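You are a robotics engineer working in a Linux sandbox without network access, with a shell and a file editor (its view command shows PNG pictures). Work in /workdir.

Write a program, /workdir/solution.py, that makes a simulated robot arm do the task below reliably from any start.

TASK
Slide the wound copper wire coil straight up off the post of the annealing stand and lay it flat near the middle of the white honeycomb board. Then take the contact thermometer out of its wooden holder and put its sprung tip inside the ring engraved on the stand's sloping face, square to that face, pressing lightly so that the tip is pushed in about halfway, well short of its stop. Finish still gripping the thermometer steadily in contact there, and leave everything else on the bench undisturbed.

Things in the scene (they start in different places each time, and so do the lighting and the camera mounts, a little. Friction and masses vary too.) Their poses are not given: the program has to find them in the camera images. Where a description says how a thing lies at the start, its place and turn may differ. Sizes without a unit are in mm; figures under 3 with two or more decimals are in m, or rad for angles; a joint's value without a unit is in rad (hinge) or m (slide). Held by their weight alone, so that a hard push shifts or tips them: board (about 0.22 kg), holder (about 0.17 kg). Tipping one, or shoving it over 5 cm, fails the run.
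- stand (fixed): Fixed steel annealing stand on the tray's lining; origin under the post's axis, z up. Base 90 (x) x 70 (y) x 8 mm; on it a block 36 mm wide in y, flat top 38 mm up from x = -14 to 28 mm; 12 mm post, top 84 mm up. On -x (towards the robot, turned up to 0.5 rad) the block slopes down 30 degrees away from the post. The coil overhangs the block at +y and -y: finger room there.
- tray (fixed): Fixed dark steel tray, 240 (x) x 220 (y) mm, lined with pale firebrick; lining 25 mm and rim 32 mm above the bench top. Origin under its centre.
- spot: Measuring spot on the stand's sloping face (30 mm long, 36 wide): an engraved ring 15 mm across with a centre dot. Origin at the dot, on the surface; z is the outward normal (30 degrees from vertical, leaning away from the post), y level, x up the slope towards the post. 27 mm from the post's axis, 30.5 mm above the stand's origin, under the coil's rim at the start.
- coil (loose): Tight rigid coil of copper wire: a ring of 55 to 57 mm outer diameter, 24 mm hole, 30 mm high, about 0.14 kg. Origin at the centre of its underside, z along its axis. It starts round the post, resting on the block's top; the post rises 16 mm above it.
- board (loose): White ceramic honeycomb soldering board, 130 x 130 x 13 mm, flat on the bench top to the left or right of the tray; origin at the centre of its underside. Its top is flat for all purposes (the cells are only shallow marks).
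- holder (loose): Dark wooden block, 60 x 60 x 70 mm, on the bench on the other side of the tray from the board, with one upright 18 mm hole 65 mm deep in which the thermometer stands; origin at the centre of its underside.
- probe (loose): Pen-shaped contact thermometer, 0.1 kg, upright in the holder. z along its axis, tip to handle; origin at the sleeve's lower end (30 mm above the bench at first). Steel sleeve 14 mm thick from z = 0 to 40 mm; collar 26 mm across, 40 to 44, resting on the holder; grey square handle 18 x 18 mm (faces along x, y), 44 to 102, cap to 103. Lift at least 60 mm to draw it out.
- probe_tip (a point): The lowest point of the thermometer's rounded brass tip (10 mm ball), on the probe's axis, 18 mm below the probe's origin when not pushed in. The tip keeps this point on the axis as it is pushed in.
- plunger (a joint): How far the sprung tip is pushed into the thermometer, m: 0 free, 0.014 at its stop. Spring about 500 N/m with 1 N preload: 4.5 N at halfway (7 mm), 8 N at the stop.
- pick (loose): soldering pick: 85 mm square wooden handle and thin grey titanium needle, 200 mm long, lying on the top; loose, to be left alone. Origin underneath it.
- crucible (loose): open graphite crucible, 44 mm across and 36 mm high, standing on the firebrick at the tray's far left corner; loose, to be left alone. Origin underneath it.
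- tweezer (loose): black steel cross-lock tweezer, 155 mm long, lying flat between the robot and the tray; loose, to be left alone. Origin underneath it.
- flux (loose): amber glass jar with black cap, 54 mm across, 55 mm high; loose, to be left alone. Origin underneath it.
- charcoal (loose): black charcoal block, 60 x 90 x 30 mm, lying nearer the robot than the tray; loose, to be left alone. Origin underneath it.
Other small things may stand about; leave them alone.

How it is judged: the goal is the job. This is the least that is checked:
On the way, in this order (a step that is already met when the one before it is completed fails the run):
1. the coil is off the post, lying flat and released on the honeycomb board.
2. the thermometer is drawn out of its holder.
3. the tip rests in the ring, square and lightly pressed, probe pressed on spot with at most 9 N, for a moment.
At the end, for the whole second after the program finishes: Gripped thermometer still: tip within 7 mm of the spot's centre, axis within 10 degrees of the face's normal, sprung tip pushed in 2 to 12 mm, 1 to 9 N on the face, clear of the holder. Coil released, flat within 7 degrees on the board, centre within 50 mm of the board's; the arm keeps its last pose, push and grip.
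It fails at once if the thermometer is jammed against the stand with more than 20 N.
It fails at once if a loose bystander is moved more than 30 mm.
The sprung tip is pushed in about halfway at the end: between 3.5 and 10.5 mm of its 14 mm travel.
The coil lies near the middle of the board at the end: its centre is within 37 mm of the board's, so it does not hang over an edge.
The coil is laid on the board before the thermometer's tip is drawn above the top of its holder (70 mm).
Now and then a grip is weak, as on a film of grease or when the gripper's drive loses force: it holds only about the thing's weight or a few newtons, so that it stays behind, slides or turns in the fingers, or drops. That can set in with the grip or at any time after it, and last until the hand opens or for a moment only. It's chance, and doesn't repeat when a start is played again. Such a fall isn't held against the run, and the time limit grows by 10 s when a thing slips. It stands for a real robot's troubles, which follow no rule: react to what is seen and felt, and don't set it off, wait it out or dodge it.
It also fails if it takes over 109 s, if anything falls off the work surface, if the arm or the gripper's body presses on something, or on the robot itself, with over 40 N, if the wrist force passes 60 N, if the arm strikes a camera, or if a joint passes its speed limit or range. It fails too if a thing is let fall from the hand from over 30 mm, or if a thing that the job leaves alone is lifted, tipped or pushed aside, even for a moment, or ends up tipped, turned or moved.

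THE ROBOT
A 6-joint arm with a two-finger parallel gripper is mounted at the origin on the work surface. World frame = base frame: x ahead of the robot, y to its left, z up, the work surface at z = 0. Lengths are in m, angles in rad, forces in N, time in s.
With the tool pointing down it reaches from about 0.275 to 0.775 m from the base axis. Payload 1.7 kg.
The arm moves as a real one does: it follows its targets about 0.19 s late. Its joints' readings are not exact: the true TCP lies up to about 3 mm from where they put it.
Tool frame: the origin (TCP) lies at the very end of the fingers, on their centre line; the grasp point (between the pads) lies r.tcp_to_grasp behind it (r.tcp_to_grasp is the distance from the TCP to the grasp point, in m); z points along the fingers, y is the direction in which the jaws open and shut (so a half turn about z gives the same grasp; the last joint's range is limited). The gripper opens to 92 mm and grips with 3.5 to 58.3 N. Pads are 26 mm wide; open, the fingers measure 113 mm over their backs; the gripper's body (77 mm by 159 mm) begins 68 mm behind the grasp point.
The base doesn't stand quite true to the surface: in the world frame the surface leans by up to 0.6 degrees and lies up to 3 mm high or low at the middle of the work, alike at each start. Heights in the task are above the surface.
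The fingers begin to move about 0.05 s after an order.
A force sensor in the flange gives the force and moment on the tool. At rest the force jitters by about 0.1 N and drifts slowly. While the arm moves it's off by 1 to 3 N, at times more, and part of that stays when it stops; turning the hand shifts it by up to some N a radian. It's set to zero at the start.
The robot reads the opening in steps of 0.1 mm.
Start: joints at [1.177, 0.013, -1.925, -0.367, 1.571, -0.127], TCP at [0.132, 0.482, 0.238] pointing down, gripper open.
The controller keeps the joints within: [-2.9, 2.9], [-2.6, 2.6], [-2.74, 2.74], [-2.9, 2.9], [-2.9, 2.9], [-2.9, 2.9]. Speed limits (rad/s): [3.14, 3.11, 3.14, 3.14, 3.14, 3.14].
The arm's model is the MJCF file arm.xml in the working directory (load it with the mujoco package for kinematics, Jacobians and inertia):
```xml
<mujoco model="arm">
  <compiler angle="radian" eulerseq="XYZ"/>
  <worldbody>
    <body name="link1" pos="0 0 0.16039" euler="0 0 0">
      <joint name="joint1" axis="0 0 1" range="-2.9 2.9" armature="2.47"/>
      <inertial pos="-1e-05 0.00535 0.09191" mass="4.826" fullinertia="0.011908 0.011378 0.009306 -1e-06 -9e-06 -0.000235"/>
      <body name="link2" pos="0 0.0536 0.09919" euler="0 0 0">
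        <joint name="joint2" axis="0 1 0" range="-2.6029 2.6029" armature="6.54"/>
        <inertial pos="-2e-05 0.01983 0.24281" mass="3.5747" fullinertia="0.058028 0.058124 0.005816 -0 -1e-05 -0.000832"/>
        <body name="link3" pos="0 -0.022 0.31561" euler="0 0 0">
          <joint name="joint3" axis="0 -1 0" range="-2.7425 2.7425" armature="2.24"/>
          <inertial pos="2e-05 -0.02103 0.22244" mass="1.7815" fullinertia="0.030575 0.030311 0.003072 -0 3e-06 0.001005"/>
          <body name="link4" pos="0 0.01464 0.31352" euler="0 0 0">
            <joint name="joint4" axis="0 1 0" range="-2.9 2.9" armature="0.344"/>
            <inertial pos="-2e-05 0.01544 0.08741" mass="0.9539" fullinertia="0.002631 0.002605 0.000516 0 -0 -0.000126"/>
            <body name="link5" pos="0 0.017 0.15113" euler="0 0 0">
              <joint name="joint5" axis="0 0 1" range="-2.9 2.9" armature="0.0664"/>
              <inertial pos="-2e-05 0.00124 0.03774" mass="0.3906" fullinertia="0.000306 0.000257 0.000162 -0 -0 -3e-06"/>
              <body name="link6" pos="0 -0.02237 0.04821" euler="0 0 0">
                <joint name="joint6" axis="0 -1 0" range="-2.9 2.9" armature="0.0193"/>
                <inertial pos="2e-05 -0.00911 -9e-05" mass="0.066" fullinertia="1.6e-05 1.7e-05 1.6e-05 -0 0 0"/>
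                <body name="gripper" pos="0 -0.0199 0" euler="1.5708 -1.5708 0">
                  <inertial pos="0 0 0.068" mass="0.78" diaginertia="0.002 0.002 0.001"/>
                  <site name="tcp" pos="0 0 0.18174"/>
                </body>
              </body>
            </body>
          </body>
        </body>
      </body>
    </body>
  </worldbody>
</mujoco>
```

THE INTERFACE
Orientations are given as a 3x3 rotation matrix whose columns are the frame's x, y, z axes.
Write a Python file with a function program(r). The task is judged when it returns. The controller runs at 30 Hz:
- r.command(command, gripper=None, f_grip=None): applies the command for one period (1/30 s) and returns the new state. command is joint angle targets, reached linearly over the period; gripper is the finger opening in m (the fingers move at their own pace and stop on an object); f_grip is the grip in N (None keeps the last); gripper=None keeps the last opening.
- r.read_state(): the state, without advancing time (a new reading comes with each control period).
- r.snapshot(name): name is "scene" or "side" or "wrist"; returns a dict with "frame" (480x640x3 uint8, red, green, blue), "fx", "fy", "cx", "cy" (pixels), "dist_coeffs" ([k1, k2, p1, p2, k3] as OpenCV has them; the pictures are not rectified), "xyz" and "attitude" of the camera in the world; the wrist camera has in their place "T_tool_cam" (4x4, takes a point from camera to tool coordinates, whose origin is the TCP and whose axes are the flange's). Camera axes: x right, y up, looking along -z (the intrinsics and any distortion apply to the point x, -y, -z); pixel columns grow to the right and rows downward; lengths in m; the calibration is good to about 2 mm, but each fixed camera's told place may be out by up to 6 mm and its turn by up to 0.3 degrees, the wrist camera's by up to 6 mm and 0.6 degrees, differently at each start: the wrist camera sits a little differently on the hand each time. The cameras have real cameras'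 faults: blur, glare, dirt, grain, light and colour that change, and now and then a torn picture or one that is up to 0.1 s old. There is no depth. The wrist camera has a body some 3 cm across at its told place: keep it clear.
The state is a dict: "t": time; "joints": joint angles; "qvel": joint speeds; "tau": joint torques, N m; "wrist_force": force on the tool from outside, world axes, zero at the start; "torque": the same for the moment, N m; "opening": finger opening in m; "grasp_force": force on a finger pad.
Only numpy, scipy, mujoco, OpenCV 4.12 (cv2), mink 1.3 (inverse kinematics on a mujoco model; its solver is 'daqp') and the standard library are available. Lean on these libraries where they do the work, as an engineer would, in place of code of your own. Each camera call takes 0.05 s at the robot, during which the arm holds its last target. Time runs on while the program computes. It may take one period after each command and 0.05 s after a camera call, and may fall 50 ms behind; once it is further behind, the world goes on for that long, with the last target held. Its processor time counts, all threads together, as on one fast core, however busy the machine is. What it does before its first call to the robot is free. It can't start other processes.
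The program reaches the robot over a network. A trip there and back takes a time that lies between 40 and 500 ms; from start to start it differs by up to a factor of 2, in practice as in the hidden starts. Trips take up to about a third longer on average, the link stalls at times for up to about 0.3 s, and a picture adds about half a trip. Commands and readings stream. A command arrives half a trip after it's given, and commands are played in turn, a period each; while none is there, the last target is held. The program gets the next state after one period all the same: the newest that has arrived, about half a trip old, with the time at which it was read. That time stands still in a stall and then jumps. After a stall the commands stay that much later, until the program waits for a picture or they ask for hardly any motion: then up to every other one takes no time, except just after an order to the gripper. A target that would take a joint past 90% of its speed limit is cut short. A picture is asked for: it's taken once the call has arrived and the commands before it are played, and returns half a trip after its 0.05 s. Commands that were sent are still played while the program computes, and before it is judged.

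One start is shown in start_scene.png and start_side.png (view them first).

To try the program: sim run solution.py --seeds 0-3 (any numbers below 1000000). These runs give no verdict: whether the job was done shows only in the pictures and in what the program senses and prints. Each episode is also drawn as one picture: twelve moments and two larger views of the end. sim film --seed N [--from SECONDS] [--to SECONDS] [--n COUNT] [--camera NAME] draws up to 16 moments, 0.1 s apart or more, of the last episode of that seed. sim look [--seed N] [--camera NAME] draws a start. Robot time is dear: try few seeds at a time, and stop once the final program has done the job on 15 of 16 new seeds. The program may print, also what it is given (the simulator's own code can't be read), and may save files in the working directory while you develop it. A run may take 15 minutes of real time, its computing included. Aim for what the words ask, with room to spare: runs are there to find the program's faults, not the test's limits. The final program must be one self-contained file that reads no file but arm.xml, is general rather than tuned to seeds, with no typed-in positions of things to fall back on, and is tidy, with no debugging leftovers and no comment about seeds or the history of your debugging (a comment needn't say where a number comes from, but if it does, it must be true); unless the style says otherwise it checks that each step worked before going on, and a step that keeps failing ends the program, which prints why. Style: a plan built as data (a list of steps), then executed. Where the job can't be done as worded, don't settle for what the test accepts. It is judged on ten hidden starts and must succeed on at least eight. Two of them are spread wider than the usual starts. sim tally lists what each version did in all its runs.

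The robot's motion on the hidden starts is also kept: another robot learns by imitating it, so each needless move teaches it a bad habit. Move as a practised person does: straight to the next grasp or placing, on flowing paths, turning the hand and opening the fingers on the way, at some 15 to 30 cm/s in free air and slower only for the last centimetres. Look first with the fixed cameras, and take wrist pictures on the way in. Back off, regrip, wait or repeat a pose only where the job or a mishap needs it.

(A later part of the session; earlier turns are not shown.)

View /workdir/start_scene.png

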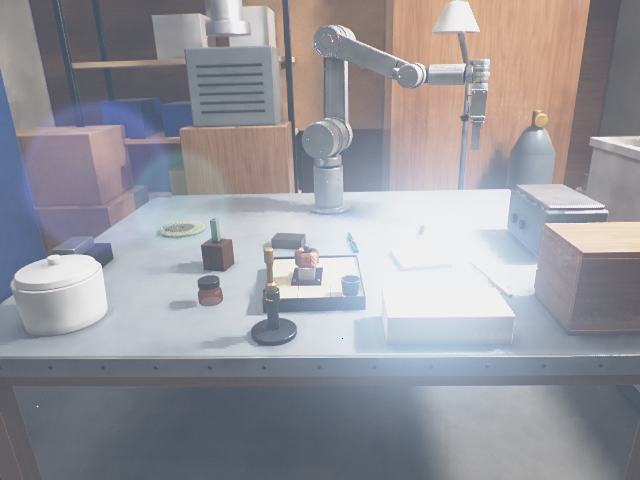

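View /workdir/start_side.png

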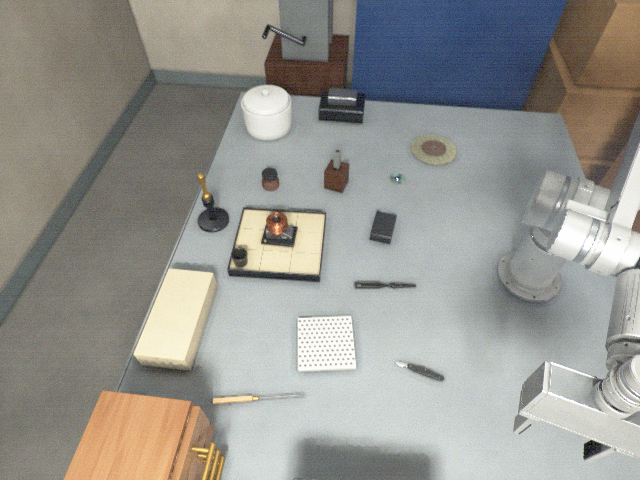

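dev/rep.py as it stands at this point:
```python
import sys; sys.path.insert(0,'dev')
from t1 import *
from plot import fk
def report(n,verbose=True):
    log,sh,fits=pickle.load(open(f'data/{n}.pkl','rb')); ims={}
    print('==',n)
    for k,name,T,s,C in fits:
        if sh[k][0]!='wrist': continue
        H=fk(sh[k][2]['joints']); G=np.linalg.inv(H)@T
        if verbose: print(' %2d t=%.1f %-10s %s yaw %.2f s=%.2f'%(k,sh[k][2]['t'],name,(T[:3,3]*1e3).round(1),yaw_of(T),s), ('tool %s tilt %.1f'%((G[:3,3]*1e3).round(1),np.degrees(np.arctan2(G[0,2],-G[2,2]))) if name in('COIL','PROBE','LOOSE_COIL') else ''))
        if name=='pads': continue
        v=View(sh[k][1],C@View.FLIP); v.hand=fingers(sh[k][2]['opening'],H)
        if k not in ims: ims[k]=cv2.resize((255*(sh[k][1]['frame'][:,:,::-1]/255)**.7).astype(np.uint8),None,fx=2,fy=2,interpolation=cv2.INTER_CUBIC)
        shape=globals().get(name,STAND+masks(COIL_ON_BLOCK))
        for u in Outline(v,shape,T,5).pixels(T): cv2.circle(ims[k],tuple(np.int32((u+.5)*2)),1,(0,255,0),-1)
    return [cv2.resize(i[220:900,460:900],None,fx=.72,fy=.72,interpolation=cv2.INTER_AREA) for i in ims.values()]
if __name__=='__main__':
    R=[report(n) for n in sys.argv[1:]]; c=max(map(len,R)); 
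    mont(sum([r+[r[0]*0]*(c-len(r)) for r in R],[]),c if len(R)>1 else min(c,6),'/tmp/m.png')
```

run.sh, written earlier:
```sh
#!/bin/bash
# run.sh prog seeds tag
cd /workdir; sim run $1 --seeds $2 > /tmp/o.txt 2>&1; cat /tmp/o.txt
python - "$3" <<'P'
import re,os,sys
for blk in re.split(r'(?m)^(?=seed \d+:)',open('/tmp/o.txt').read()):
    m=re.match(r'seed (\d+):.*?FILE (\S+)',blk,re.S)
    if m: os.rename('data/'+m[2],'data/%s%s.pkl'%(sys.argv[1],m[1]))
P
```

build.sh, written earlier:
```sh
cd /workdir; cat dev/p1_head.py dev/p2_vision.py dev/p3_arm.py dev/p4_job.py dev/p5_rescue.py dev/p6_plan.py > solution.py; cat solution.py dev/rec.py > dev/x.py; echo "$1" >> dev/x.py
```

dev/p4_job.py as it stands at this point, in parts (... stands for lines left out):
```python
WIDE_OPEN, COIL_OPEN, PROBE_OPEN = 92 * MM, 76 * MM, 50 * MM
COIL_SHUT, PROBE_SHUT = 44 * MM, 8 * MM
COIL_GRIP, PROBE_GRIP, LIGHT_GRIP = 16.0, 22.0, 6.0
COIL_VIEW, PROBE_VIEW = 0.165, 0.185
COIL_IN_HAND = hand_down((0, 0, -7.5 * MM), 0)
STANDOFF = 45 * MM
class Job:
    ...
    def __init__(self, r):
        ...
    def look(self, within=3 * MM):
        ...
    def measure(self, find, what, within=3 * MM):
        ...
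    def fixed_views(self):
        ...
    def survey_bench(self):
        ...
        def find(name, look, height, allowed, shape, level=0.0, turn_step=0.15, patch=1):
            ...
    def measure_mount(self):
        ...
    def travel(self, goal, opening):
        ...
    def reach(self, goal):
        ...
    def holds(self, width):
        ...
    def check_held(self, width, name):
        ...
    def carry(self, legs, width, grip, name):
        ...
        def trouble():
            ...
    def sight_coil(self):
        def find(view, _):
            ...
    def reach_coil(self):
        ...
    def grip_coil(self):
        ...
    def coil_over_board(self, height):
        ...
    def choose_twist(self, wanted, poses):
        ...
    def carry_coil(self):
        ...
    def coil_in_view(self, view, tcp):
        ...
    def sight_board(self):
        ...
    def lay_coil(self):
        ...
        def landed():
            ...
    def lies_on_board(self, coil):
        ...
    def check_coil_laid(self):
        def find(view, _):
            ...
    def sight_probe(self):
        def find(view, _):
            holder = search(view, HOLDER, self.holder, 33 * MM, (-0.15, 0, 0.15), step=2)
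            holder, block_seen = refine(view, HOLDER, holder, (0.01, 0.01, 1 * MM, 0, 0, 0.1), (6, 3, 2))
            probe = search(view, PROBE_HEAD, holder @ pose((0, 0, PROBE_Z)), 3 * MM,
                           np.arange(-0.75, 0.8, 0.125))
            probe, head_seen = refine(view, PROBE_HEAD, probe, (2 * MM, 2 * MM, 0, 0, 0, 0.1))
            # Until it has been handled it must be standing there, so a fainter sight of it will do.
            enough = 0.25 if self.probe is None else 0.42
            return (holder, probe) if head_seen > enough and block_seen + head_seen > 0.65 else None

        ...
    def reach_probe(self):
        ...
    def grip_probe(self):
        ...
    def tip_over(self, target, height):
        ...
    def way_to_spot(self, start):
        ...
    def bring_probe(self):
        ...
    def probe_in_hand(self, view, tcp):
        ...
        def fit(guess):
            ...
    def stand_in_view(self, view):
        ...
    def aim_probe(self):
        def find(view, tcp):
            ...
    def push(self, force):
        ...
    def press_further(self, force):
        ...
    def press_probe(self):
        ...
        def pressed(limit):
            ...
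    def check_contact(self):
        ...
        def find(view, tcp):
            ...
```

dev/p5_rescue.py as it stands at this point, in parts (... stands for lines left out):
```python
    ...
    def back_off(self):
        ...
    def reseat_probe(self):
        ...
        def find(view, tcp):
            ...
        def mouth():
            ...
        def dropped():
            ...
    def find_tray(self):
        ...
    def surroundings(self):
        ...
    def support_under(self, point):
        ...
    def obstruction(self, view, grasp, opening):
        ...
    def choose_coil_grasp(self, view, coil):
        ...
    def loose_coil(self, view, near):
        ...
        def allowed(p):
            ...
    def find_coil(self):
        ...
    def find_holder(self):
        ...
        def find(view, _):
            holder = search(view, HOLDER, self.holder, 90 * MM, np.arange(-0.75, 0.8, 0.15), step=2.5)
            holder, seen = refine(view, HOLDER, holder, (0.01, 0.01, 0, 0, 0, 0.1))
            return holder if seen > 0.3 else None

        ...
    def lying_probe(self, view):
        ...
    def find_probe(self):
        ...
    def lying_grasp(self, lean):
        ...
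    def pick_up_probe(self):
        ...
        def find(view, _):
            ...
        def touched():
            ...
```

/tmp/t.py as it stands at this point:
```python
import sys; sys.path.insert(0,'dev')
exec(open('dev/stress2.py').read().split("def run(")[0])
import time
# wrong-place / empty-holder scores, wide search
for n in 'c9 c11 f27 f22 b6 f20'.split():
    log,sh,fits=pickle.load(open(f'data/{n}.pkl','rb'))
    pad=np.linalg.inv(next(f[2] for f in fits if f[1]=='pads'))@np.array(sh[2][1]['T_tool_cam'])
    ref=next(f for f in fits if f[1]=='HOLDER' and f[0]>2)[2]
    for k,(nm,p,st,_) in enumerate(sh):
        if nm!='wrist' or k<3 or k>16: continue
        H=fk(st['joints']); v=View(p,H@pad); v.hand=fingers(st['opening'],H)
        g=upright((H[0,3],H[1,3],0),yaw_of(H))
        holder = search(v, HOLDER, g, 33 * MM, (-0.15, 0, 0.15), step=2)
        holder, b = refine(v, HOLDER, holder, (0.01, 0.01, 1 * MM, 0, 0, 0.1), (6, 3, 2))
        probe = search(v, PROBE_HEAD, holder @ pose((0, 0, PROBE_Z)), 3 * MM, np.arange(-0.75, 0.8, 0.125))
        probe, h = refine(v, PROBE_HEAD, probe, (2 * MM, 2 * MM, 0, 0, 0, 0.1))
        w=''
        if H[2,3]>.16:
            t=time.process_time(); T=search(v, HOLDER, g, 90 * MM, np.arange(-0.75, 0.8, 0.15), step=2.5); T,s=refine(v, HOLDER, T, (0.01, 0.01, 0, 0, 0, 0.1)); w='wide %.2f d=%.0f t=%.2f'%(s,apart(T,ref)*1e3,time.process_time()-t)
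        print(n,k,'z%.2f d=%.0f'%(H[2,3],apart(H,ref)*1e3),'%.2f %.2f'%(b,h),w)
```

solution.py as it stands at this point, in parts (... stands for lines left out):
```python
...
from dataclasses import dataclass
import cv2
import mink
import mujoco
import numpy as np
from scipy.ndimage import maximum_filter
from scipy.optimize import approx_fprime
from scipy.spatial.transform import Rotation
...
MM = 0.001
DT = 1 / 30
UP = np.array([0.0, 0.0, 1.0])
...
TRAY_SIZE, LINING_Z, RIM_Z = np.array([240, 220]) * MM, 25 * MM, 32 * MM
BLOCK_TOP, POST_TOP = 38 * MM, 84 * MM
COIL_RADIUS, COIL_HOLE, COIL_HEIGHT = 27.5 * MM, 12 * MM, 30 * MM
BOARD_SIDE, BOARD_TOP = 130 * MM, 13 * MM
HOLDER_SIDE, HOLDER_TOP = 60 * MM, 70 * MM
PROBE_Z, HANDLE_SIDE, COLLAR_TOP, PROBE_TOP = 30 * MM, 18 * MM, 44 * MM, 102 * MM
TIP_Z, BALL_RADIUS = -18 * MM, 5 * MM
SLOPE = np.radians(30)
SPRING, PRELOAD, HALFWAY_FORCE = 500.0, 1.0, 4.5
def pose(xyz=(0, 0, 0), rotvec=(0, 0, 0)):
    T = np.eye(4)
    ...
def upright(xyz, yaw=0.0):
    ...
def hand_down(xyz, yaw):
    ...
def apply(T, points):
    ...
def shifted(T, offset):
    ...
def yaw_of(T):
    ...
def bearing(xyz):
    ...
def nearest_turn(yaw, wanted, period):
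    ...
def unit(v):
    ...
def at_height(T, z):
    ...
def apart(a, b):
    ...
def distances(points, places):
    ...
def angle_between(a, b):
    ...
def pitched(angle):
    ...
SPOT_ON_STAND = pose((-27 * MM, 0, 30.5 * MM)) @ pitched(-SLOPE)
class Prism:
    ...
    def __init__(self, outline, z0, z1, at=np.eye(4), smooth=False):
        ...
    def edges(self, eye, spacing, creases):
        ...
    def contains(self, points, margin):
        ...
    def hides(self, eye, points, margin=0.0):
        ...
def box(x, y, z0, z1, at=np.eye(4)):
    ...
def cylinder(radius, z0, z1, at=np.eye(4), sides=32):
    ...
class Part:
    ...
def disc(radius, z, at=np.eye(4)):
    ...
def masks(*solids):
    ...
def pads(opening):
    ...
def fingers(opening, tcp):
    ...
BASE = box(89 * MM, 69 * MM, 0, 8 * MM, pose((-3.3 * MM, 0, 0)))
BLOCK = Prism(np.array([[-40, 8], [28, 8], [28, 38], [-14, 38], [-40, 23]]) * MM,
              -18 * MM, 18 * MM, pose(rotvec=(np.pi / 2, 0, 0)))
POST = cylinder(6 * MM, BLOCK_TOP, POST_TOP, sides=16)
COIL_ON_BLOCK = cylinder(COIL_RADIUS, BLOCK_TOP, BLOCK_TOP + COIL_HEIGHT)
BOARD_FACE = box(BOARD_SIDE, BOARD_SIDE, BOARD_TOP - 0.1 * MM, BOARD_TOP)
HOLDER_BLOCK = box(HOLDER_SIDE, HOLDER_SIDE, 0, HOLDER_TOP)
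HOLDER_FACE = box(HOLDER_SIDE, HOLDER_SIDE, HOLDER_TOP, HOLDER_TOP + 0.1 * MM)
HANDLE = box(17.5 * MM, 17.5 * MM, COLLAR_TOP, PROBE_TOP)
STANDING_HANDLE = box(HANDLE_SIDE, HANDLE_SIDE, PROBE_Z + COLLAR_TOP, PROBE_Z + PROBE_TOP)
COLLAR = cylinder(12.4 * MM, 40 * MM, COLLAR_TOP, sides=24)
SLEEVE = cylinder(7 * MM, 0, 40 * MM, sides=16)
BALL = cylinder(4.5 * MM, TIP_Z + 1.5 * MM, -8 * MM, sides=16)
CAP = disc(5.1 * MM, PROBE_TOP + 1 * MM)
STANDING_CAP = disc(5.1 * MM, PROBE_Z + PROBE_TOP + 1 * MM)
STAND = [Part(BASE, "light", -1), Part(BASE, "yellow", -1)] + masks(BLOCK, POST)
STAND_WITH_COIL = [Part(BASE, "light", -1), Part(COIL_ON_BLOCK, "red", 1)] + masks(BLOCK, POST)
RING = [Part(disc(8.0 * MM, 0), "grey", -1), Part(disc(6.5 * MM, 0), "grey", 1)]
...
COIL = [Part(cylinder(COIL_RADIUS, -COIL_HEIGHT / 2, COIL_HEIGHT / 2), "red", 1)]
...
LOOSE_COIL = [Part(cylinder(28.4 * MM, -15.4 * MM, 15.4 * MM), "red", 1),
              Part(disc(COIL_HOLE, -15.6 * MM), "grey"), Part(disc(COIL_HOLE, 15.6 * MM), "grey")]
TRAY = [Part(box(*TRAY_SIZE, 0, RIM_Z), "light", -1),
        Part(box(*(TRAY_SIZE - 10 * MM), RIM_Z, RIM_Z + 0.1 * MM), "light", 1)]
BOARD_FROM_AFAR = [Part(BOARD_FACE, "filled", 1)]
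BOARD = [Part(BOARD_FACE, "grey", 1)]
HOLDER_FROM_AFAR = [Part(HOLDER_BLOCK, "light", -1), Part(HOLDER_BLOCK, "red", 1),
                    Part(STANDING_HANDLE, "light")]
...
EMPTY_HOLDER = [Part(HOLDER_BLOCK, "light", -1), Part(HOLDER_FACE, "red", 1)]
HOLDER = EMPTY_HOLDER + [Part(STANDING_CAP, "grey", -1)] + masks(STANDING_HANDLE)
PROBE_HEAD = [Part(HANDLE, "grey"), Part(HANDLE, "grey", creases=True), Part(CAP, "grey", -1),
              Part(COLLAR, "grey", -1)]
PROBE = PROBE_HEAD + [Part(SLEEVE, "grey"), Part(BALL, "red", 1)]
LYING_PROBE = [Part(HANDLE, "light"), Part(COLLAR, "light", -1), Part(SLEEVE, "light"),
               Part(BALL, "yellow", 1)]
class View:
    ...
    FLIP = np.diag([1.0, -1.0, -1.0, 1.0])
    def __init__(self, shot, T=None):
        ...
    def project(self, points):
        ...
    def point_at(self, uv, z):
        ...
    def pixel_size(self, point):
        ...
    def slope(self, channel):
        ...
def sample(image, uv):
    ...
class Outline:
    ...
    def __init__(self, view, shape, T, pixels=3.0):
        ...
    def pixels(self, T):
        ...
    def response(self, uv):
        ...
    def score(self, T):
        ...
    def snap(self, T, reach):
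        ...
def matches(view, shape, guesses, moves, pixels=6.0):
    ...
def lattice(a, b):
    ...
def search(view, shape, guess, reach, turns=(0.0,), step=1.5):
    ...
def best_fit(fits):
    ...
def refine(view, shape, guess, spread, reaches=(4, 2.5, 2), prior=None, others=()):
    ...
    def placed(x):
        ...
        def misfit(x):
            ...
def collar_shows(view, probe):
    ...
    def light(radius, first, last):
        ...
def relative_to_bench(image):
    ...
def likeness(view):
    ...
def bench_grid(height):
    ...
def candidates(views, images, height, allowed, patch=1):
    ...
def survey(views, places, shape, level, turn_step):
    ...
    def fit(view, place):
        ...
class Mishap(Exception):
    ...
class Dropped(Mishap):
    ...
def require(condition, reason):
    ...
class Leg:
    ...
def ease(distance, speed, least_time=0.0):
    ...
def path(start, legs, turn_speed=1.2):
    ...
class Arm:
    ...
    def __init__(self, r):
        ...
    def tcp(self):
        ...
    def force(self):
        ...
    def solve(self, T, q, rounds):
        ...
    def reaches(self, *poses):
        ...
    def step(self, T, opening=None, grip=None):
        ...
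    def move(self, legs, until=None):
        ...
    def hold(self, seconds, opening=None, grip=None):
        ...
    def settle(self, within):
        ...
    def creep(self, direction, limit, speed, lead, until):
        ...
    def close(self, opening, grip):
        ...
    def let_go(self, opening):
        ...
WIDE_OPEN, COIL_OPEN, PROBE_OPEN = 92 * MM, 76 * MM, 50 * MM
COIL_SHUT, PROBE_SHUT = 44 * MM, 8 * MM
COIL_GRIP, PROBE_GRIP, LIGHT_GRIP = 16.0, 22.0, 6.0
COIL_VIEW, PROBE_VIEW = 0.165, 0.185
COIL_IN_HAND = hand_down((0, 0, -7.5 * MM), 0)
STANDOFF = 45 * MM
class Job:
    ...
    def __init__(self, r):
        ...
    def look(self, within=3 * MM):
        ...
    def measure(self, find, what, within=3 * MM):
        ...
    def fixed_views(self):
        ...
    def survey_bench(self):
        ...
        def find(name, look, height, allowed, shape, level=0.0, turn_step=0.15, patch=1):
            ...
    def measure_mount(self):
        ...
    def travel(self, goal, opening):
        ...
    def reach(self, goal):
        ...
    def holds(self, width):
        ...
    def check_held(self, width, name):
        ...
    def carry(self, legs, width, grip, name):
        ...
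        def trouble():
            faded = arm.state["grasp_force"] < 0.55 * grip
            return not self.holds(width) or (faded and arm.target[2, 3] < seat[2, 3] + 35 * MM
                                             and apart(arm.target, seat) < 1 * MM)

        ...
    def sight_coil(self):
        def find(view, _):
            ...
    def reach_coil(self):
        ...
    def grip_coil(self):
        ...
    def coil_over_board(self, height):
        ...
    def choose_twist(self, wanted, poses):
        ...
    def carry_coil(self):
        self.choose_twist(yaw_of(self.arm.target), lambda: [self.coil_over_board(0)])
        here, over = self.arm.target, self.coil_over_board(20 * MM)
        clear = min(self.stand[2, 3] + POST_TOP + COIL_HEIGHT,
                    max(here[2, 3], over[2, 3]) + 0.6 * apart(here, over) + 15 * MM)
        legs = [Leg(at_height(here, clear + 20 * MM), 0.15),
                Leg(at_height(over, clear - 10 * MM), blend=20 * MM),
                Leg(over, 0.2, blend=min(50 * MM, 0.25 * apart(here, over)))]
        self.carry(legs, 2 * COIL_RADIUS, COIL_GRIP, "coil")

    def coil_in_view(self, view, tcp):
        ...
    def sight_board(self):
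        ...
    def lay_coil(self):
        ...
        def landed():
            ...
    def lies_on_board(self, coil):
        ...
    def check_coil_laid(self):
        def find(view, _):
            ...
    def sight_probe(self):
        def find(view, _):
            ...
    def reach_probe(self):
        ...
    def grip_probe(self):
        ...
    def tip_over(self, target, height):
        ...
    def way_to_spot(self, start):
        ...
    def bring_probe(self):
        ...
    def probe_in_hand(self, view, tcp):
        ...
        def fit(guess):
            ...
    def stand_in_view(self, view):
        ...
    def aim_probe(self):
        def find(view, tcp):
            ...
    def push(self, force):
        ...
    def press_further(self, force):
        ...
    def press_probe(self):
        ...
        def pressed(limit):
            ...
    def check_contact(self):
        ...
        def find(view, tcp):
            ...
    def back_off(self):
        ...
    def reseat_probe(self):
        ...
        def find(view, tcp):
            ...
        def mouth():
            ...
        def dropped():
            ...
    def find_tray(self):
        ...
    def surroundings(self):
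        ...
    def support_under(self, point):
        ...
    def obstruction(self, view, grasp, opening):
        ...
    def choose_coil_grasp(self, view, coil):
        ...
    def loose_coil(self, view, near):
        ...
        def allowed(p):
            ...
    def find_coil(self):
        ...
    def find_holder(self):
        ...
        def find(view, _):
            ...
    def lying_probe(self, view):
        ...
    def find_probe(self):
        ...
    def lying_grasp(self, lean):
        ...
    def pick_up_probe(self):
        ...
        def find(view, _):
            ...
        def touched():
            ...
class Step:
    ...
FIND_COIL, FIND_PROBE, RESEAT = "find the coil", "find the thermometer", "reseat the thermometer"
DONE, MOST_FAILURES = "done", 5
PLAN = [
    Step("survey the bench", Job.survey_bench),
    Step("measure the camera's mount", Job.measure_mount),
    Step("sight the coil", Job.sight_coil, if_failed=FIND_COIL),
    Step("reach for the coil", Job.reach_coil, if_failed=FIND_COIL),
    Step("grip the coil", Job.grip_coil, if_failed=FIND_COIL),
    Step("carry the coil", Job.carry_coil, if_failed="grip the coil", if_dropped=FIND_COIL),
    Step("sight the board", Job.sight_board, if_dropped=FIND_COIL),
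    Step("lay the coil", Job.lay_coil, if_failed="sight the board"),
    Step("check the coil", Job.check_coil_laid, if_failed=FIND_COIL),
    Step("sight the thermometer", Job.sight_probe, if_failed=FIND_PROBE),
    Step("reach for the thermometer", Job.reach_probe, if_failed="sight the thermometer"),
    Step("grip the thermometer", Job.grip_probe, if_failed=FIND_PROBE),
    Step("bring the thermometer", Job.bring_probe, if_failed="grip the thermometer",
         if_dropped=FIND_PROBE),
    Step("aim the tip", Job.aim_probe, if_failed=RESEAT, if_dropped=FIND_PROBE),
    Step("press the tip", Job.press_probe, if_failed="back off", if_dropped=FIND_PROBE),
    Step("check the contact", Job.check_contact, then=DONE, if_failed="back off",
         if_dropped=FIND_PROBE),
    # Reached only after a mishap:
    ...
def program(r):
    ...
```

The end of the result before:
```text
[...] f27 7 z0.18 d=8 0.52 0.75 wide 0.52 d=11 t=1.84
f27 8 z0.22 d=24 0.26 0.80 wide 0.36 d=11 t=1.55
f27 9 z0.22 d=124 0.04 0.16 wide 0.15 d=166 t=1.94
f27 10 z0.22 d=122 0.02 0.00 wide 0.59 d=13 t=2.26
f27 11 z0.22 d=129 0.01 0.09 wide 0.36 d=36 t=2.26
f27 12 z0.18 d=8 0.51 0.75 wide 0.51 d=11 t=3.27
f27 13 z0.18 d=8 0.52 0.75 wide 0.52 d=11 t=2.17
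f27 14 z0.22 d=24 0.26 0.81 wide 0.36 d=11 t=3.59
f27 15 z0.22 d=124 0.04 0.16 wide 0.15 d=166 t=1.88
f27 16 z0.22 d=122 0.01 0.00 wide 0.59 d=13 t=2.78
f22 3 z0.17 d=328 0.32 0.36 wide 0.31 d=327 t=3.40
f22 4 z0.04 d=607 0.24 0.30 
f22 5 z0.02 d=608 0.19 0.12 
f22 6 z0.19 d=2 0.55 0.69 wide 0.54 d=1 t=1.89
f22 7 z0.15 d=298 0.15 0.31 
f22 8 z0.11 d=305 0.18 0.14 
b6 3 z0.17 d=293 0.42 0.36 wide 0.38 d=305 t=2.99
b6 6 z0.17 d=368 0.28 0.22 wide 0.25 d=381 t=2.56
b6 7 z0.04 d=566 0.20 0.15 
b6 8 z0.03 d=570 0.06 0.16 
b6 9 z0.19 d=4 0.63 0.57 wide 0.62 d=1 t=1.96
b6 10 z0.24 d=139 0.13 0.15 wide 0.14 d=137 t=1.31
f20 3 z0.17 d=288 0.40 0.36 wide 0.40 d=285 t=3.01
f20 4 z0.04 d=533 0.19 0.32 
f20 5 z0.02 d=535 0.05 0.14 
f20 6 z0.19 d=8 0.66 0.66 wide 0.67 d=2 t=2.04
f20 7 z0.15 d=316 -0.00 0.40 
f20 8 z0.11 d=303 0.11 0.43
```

```bash
cd /workdir && sed -i 's/enough = 0.25 if self.probe is None else 0.42/enough = 0.33 if self.probe is None else 0.42/' dev/p4_job.py && sed -i 's/holder = search(view, HOLDER, self.holder, 90 \* MM, np.arange(-0.75, 0.8, 0.15), step=2.5)/holder = search(view, HOLDER, self.holder, 70 * MM, np.arange(-0.3, 0.31, 0.15), step=2.5)/' dev/p5_rescue.py && sh dev/build.sh && dev/run.sh dev/x.py 27 g && sh dev/build.sh "INJECT={'coil':(.04,.2),'probe':(.04,.25)}" && dev/run.sh dev/x.py 11 g
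```

```text
seed 27: ran (33.31 s, 0.63 s of it while the program computed)
  peaks (forces smoothed over 0.04 s; joint_speed as a share of its limit): {'wrist_N': 15.53, 'joint_speed': 0.44}
  printed:
    8.2 s, carry the coil: the coil slipped out of the fingers
    the tip is 0.6 mm from the dot and 0.4 degrees off square, pressed with 4.1 N
    Done: the coil lies on the board and the thermometer is held in the ring.
    FILE r_450665.pkl
seed 27 drawn, picture: /workdir/pics/film_45_27.png
1 run
seed 11: ran (47.45 s, 2.36 s of it while the program computed)
  peaks (forces smoothed over 0.04 s; joint_speed as a share of its limit): {'wrist_N': 9.63, 'joint_speed': 0.74}
  printed:
    INJECT coil 0.08
    9.1 s, carry the coil: the coil slipped out of the fingers
    INJECT probe 0.248
    30.2 s, bring the thermometer: the thermometer slipped out of the fingers
    the tip is 2.3 mm from the dot and 5.9 degrees off square, pressed with 3.8 N
    Done: the coil lies on the board and the thermometer is held in the ring.
    FILE r_478149.pkl
seed 11 drawn, picture: /workdir/pics/film_46_11.png
1 run
```

View /workdir/pics/film_46_11.png

```bash
cd /workdir && python dev/rep.py g11 | tail -32; cat dev/plot.py; python dev/plot.py g27 /tmp/p.png 5 14
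```

View /tmp/m.png

View /tmp/p.png

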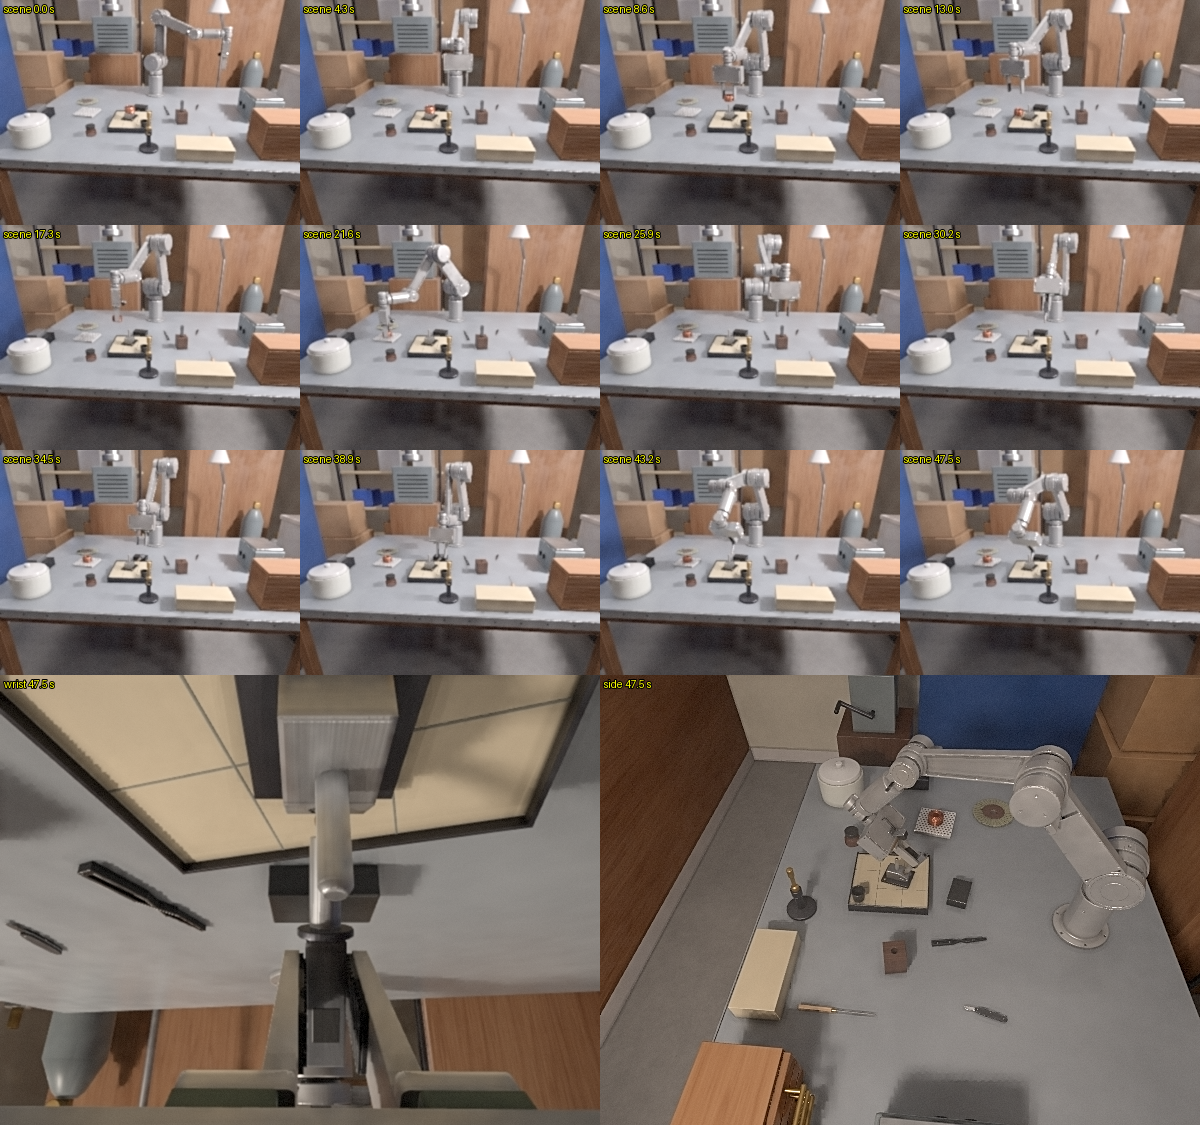

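```text
  3 t=5.7 COIL       [ 548.6 -120.5   78. ] yaw -0.24 s=0.75 tool [-7.8 -0.9 87.1] tilt 0.0
  3 t=5.7 TRAY       [ 574.2 -107.6    0. ] yaw 0.03 s=0.55 
  6 t=12.4 LOOSE_COIL [ 509.8 -190.6   42.4] yaw 0.00 s=0.61 tool [ -8.2  -7.  122.6] tilt -0.0
  6 t=12.4 LOOSE_COIL [ 509.9 -191.2   45.6] yaw -0.49 s=0.86 tool [ -7.9  -6.6 119.4] tilt 2.0
  6 t=12.4 LOOSE_COIL [ 509.8 -191.3   45.2] yaw 1.56 s=0.87 tool [ -8.   -6.4 119.8] tilt 1.6
  6 t=12.4 LOOSE_COIL [ 511.  -189.7   50. ] yaw -1.05 s=0.74 tool [ -7.5  -8.3 115. ] tilt 19.6
  6 t=12.4 LOOSE_COIL [ 509.8 -191.3   44.7] yaw 2.07 s=0.89 tool [ -8.   -6.4 120.2] tilt 1.4
  6 t=12.4 LOOSE_COIL [ 509.9 -191.4   46.9] yaw 0.02 s=0.84 tool [ -7.8  -6.3 118.1] tilt 4.7
  7 t=19.2 COIL       [ 443.4 -406.7   45.5] yaw -1.36 s=0.73 tool [-1.6  1.4 -4.7] tilt 0.0
  7 t=19.2 BOARD      [ 437.5 -407.9    3.1] yaw -0.15 s=0.97 
  8 t=22.0 COIL       [ 439.6 -408.5   33.5] yaw -0.15 s=0.88 tool [-0.5 -0.4 -8.2] tilt -0.0
  9 t=26.0 HOLDER     [532.8 171.7  -1.8] yaw 0.18 s=0.69 
  9 t=26.0 PROBE_HEAD [532.9 172.8  28.2] yaw 0.09 s=0.76 
 10 t=32.5 LYING_PROBE [467.2 -81.6  39.2] yaw -0.20 s=0.73 
 10 t=32.5 LYING_PROBE [ 582.9 -115.8   34.7] yaw -1.86 s=0.38 
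 10 t=32.5 LYING_PROBE [ 491.3 -218.2   12.3] yaw 0.11 s=0.38 
 10 t=32.5 LYING_PROBE [473.1 -93.6  39.7] yaw 0.86 s=0.24 
 10 t=32.5 LYING_PROBE [ 547.3 -196.1   36.6] yaw -2.12 s=0.31 
 10 t=32.5 LYING_PROBE [ 566.8 -195.1   34.2] yaw -1.73 s=0.34 
 11 t=35.1 LYING_PROBE [466.9 -81.5  38.6] yaw -0.21 s=0.70 
 12 t=42.2 PROBE      [ 491.4 -109.2  109.9] yaw -0.24 s=0.52 tool [59.7  0.1 11.6] tilt -79.6
 12 t=42.2 PROBE      [ 491.2 -109.2  109.8] yaw -0.24 s=0.52 tool [59.6  0.1 11.8] tilt -79.5
 12 t=42.2 PROBE      [ 492.6 -109.4  110.5] yaw -0.24 s=0.52 tool [60.   0.  10.3] tilt -80.5
 12 t=42.2 PROBE      [ 491.4 -109.2  109.9] yaw -0.24 s=0.52 tool [59.7  0.1 11.6] tilt -79.6
 12 t=42.2 PROBE      [ 491.2 -109.2  109.8] yaw -0.24 s=0.52 tool [59.6  0.1 11.8] tilt -79.5
 12 t=42.2 PROBE      [ 492.6 -109.4  110.5] yaw -0.24 s=0.52 tool [60.   0.  10.3] tilt -80.5
 12 t=42.2 STAND      [ 550.9 -121.3   25. ] yaw -0.24 s=0.84 
 12 t=42.2 RING       [ 524.  -114.4   55.1] yaw -0.24 s=0.22 
 13 t=45.2 PROBE      [ 516.7 -112.9   66.7] yaw -0.24 s=0.56 tool [59.2  0.1 13.1] tilt -78.9
 13 t=45.2 PROBE      [ 520.5 -113.7   67.5] yaw -0.24 s=0.59 tool [61.1 -0.1  9.6] tilt -73.7
 13 t=45.2 PROBE      [ 513.3 -112.1   65.1] yaw -0.24 s=0.55 tool [58.1  0.1 16.8] tilt -76.6
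 13 t=45.2 STAND      [ 549.5 -121.3   25. ] yaw -0.24 s=0.81 
import sys,pickle,cv2,numpy as np,mujoco
m=mujoco.MjModel.from_xml_path('arm.xml'); d=mujoco.MjData(m)
def fk(q):
    d.qpos[:]=q; mujoco.mj_kinematics(m,d); T=np.eye(4); T[:3,3]=d.site_xpos[0]; T[:3,:3]=d.site_xmat[0].reshape(3,3); return T
def plot(panels,t,path,marks=()):
    W,H=1800,210; im=np.full((H*len(panels),W,3),255,np.uint8)
    X=lambda t_:np.int32(60+(t_-t[0])/(t[-1]-t[0])*(W-70))
    for k,(name,Y,lim) in enumerate(panels):
        Y=np.array(Y).reshape(len(t),-1); lo,hi=lim or (Y.min(),Y.max()+1e-9)
        yy=lambda y:np.int32(k*H+H-15-(np.clip(y,lo,hi)-lo)/(hi-lo)*(H-25))
        for v in np.linspace(lo,hi,5): cv2.line(im,(60,int(yy(v))),(W,int(yy(v))),(220,220,220)); cv2.putText(im,'%.3g'%v,(2,int(yy(v))),0,.4,(0,0,0))
        for s in range(int(t[0])+1,int(t[-1])+1): cv2.line(im,(int(X(s)),k*H+10),(int(X(s)),k*H+H-15),(230,230,230)); cv2.putText(im,str(s),(int(X(s)),k*H+H-3),0,.35,(0,0,0))
        for s in marks:
            if t[0]<s<t[-1]: cv2.line(im,(int(X(s)),k*H+10),(int(X(s)),k*H+H-15),(0,200,255))
        for j in range(Y.shape[1]): cv2.polylines(im,[np.c_[X(t),yy(Y[:,j])]],False,[(0,0,255),(0,160,0),(255,0,0),(0,0,0)][j%4],1,cv2.LINE_AA)
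        cv2.putText(im,name,(70,k*H+22),0,.5,(0,0,0))
    cv2.imwrite(path,im)
if __name__=='__main__':
    log,shots=pickle.load(open(f'data/{sys.argv[1]}.pkl','rb'))[:2]
    if len(sys.argv)>3: log=[l for l in log if float(sys.argv[3])<l[3]['t']<float(sys.argv[4])]
    t=np.array([l[3]['t'] for l in log]); C=np.array([fk(l[0])[:3,3] for l in log]); M=np.array([fk(l[3]['joints'])[:3,3] for l in log])
    g=lambda k:np.array([l[3][k] for l in log])
    sp=np.linalg.norm(np.gradient(M,axis=0),axis=1)/np.maximum(np.gradient(t),1/30)
    plot([('z cmd, meas mm',np.c_[C[:,2],M[:,2]]*1e3,None),('speed',sp,(0,.4)),('meas-cmd mm',(M-C)*1e3,(-3,3)),('force',g('wrist_force'),(-8,8)),('torque',g('torque'),(-.8,.8)),('opening mm, grip',np.c_[g('opening')*1e3,g('grasp_force')],(0,100))],t,sys.argv[2],[s[2]['t'] for s in shots])
```

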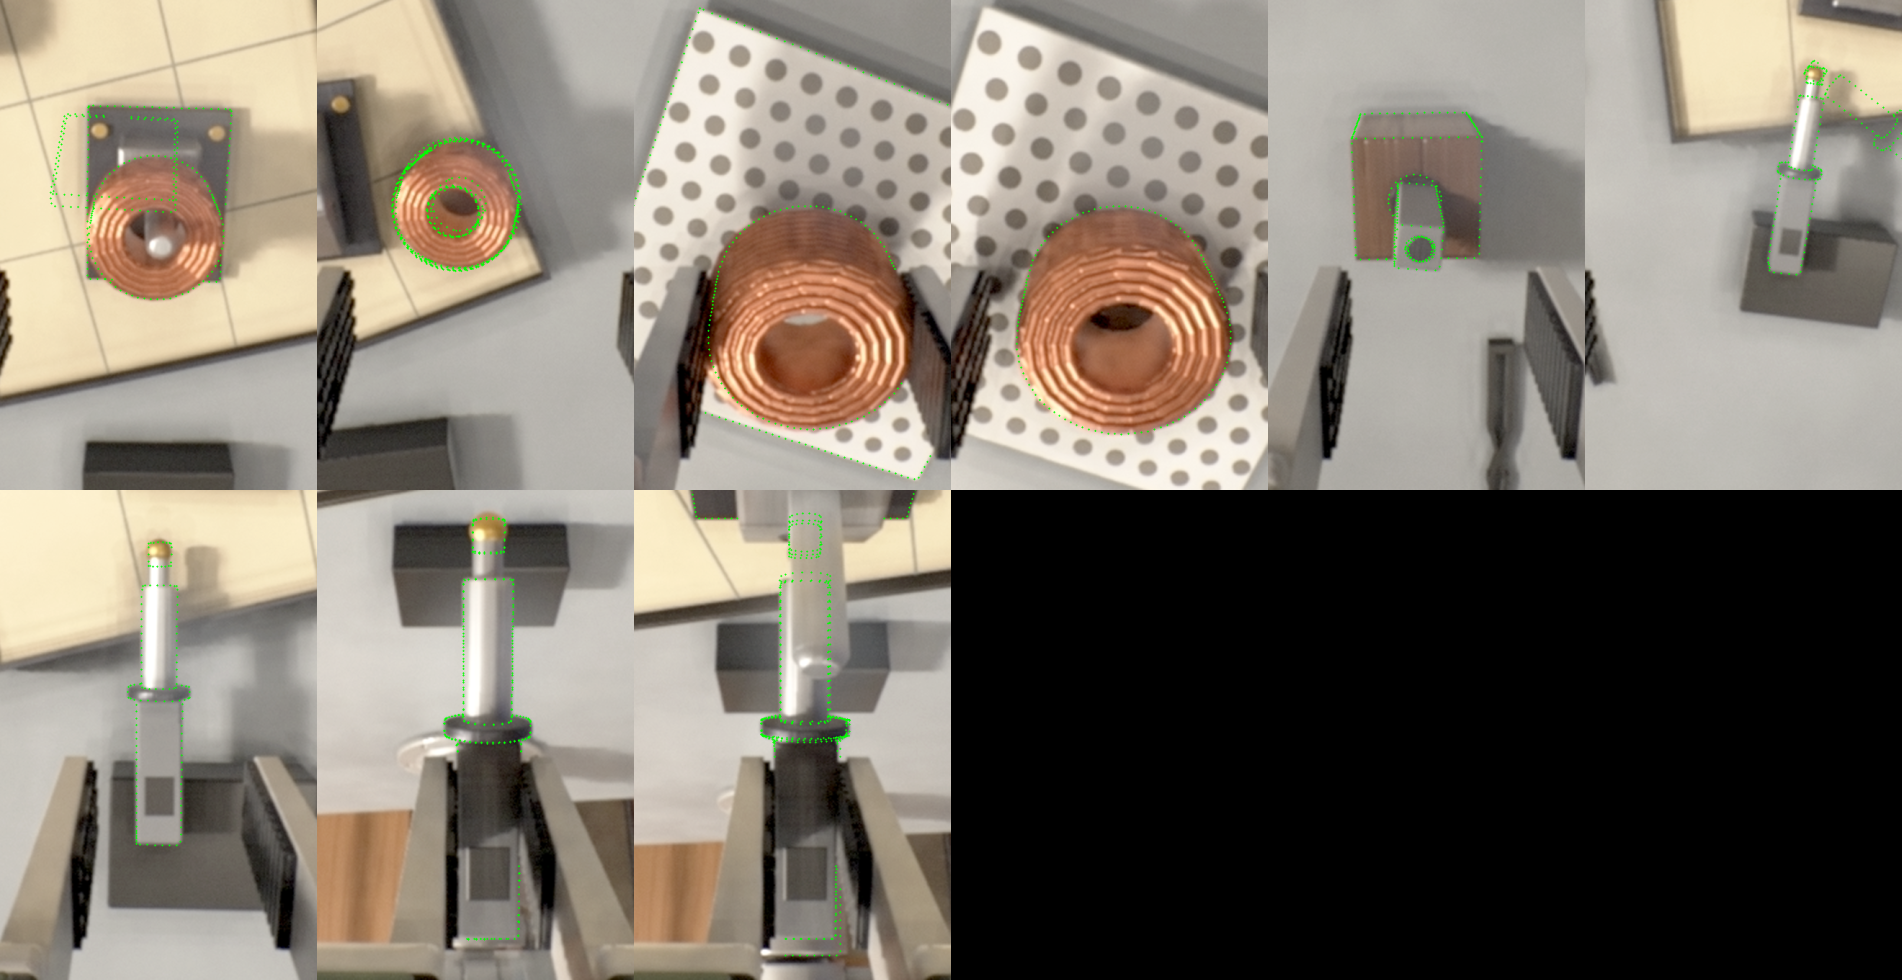

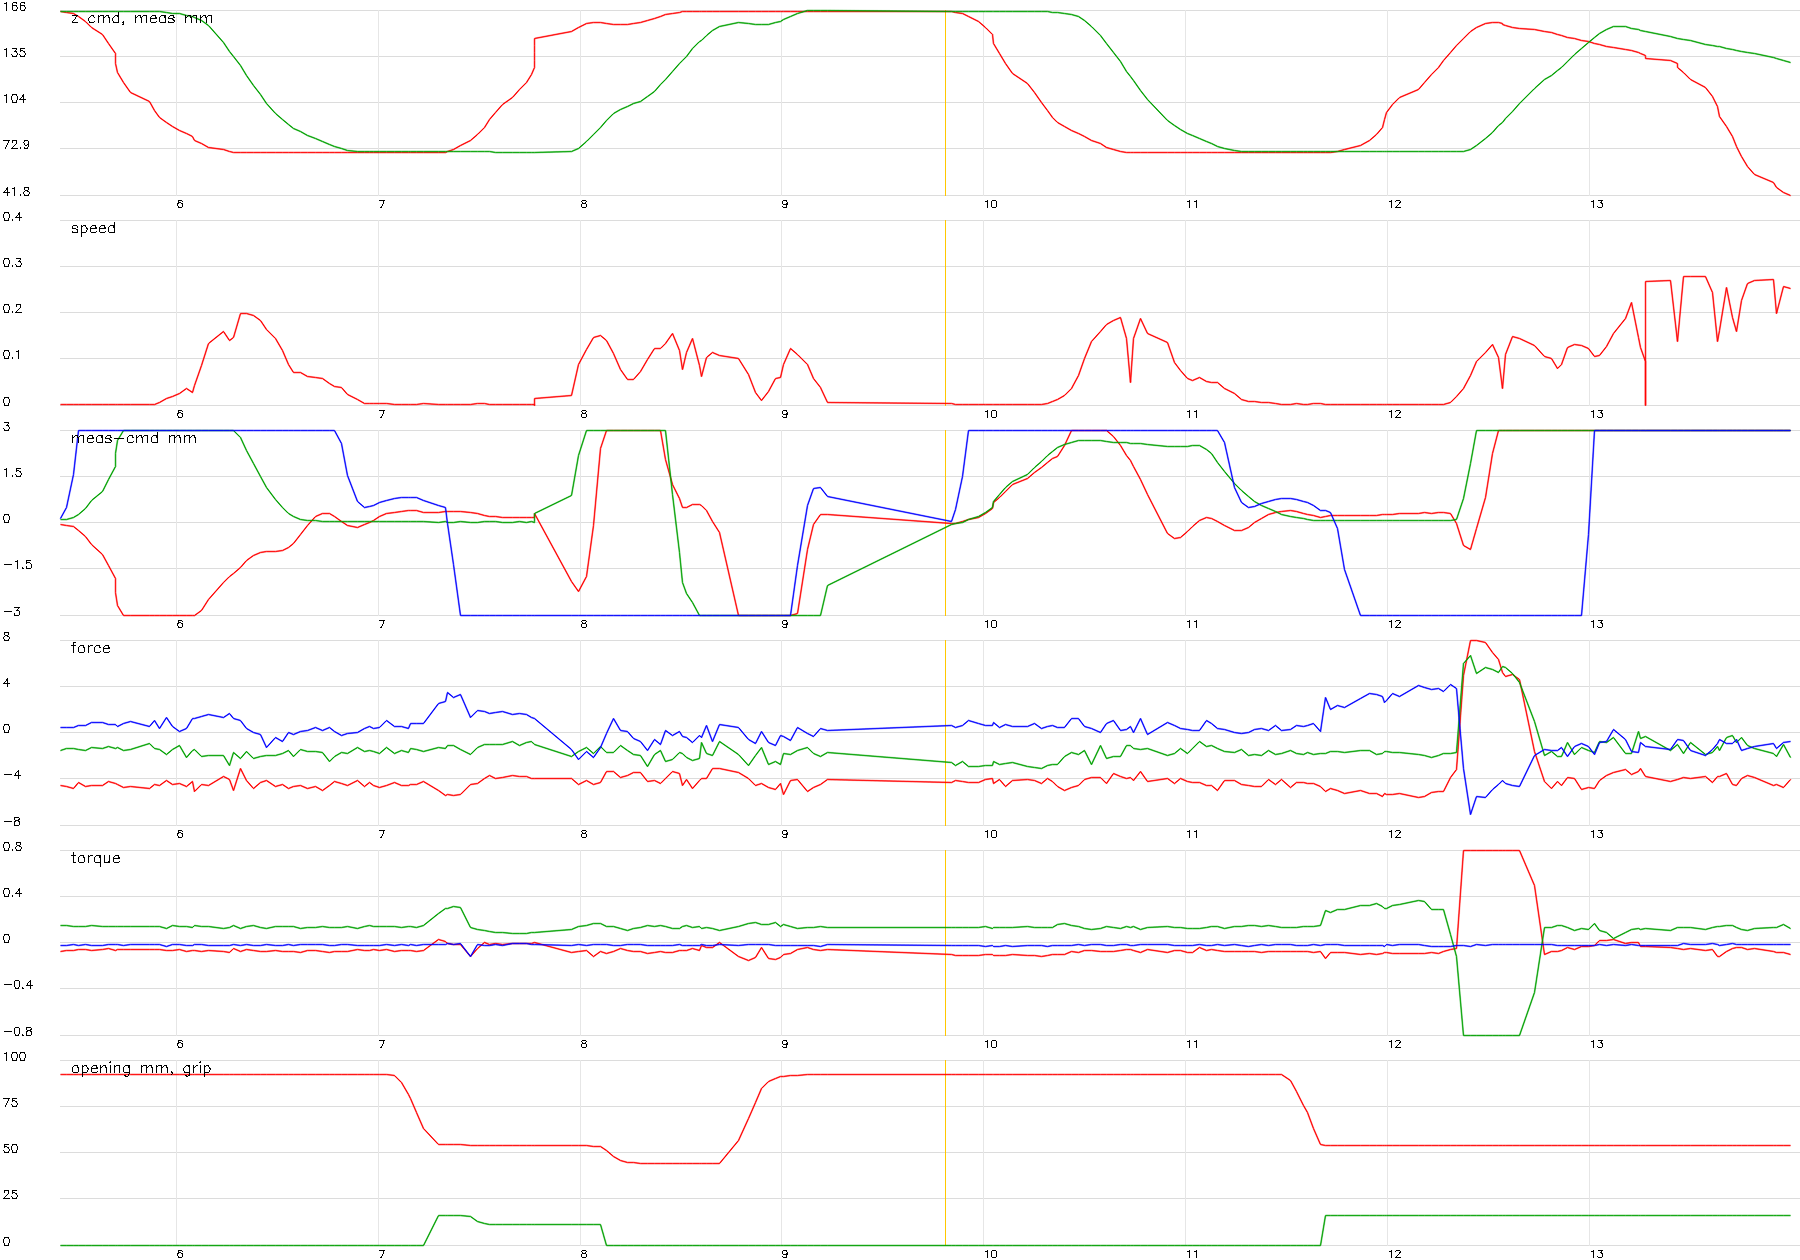

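```bash
cd /workdir && cat > /tmp/t.py <<'E'
import sys; sys.path.insert(0,'dev')
exec(open('dev/stress2.py').read().split("def run(")[0])
for n in 'g11 c9 g27 f20 f21 f22 f23 f24 f25 f26 d7 d12 d13 d14 e15 e16'.split():
    log,sh,fits=pickle.load(open(f'data/{n}.pkl','rb'))
    pad=np.linalg.inv(next(f[2] for f in fits if f[1]=='pads'))@np.array(sh[2][1]['T_tool_cam'])
    st=[f for f in fits if f[1]=='stand' and f[0]>2 and f[3]>.3]; S=st[0][2]
    H=np.array([fk(l[3]['joints']) for l in log]); cam=(H@pad)[:,:3,3]
    c=cam-S[:3,3]; d=np.hypot(np.maximum(np.hypot(c[:,0],c[:,1])-.006,0),np.maximum(c[:,2]-.084,0))
    F=np.array([l[3]['wrist_force'] for l in log])
    offs=[(k,(next(f[2] for f in fits if f[0]==k and f[1]=='COIL')[:2,3]-T[:2,3])*1e3) for k,_,T,_,_ in st]
    gr=[i for i,l in enumerate(log) if l[1]==COIL_SHUT]
    print(n,'cam',(pad[:3,3]*1e3).round(),'to post %.0f'%(d.min()*1e3),'coil off',[o.round(1) for k,o in offs],'lift F',[np.linalg.norm(F[i:i+55,:2]-F[i,:2],axis=1).max().round(1) for i in gr])
E
python /tmp/t.py
```

```text
g11 cam [  82.  -11. -165.] to post 123 coil off [array([-1. ,  2.9])] lift F [np.float64(7.7), np.float64(2.4), np.float64(2.0)]
c9 cam [  78.  -12. -162.] to post 129 coil off [array([3.7, 0.5])] lift F [np.float64(4.4)]
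g27 cam [  78.  -13. -165.] to post 145 coil off [array([ 1.3, -2.2]), array([-2.3, -3.1])] lift F [np.float64(1.7), np.float64(20.9)]
f20 cam [  78.  -10. -161.] to post 144 coil off [array([2.1, 2.3])] lift F [np.float64(5.5)]
f21 cam [  76.  -10. -162.] to post 145 coil off [array([4.8, 1.7])] lift F [np.float64(2.4)]
f22 cam [  80.  -10. -165.] to post 148 coil off [array([3.1, 1.3])] lift F [np.float64(1.9)]
f23 cam [  79.  -10. -158.] to post 143 coil off [array([ 4.3, -1.6])] lift F [np.float64(1.6)]
f24 cam [  73.   -6. -165.] to post 145 coil off [array([ 3.3, -0.8])] lift F [np.float64(1.6), np.float64(2.4)]
f25 cam [  80.   -7. -163.] to post 145 coil off [array([-0.3, -1.1])] lift F [np.float64(1.5)]
f26 cam [  82.   -9. -162.] to post 146 coil off [array([ 1.5, -1.8])] lift F [np.float64(3.2)]
d7 cam [  78.   -8. -162.] to post 143 coil off [array([-0.7,  0.6])] lift F [np.float64(4.5)]
d12 cam [  76.   -9. -160.] to post 143 coil off [array([4.4, 0.9])] lift F [np.float64(3.8)]
d13 cam [  78.  -13. -161.] to post 143 coil off [array([4.4, 0.6]), array([ 0.6, -1.7])] lift F [np.float64(2.7), np.float64(2.0)]
d14 cam [  80.  -12. -162.] to post 147 coil off [array([3.2, 1.1])] lift F [np.float64(2.1)]
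e15 cam [  77.   -5. -160.] to post 142 coil off [array([2.1, 3.2])] lift F [np.float64(2.2), np.float64(2.2)]
e16 cam [  81.   -9. -160.] to post 132 coil off [array([3.3, 2.2])] lift F [np.float64(2.1), np.float64(2.1)]
```

```bash
cd /workdir && python - <<'E'
p='dev/p4_job.py'; s=open(p).read()
s=s.replace('''        here, over = self.arm.target, self.coil_over_board(20 * MM)
        clear =''','''        here, over = self.arm.target, self.coil_over_board(20 * MM)
        if apart(self.coil, self.stand) < 10 * MM:
            # Ease it towards the post's axis as it starts to rise, so that it does not rub.
            here = shifted(here, (self.stand[:3, 3] - self.coil[:3, 3]) * [0.6, 0.6, 0])
        clear =''')
s=s.replace('''        legs = [Leg(at_height(here, clear + 20 * MM), 0.15),
''','''        legs = [Leg(here, 0.03),
                Leg(at_height(here, clear + 20 * MM), 0.15, blend=10 * MM),
''')
s=s.replace("and apart(arm.target, seat) < 1 * MM)","and apart(arm.target, seat) < 7 * MM)")
open(p,'w').write(s)
E
sh dev/build.sh; python - <<'E'
import os; os.chdir('/workdir'); exec(open('solution.py').read())
a=hand_down((.5,0,.07),0)
for off in (0,.003):
  h=shifted(a,(off,0,0))
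  P=[T[:3,3] for T,_ in path(a,[Leg(h,.03),Leg(at_height(h,.16),.15,blend=.01)])]
  print((np.array(P)[:14]*1e3).round(1)[:,[0,2]].T)
E
python -m pyflakes solution.py 2>&1 | head; awk 'length>108' solution.py | wc -l; python - <<'E'
import ast,re,collections
s=open('/workdir/solution.py').read()
t=ast.parse(s); names=set()
for n in ast.walk(t):
    if isinstance(n,(ast.FunctionDef,ast.ClassDef)): names.add(n.name)
    elif isinstance(n,ast.Name) and isinstance(n.ctx,ast.Store): names.add(n.id)
    elif isinstance(n,ast.Attribute) and isinstance(n.ctx,ast.Store): names.add(n.attr)
    elif isinstance(n,ast.alias): names.add(n.asname or n.name)
print([n for n in names if len(re.findall(r'\b'+n+r'\b',s))<2])
E
```

```text
[[500.  500.  500.  500.  500.  500.  500.  500.  500.  500.  500.  500.
  500.  500. ]
 [ 70.1  70.6  71.9  74.3  77.8  82.1  87.   92.   97.  102.  107.  112.
  117.  122. ]]
[[500.  500.2 500.7 501.3 502.  502.6 502.9 503.  503.  503.  503.  503.
  503.  503. ]
 [ 70.1  70.6  71.9  74.3  77.8  82.1  87.   92.   97.  102.  107.  112.
  117.  122. ]]
0
['program']
```

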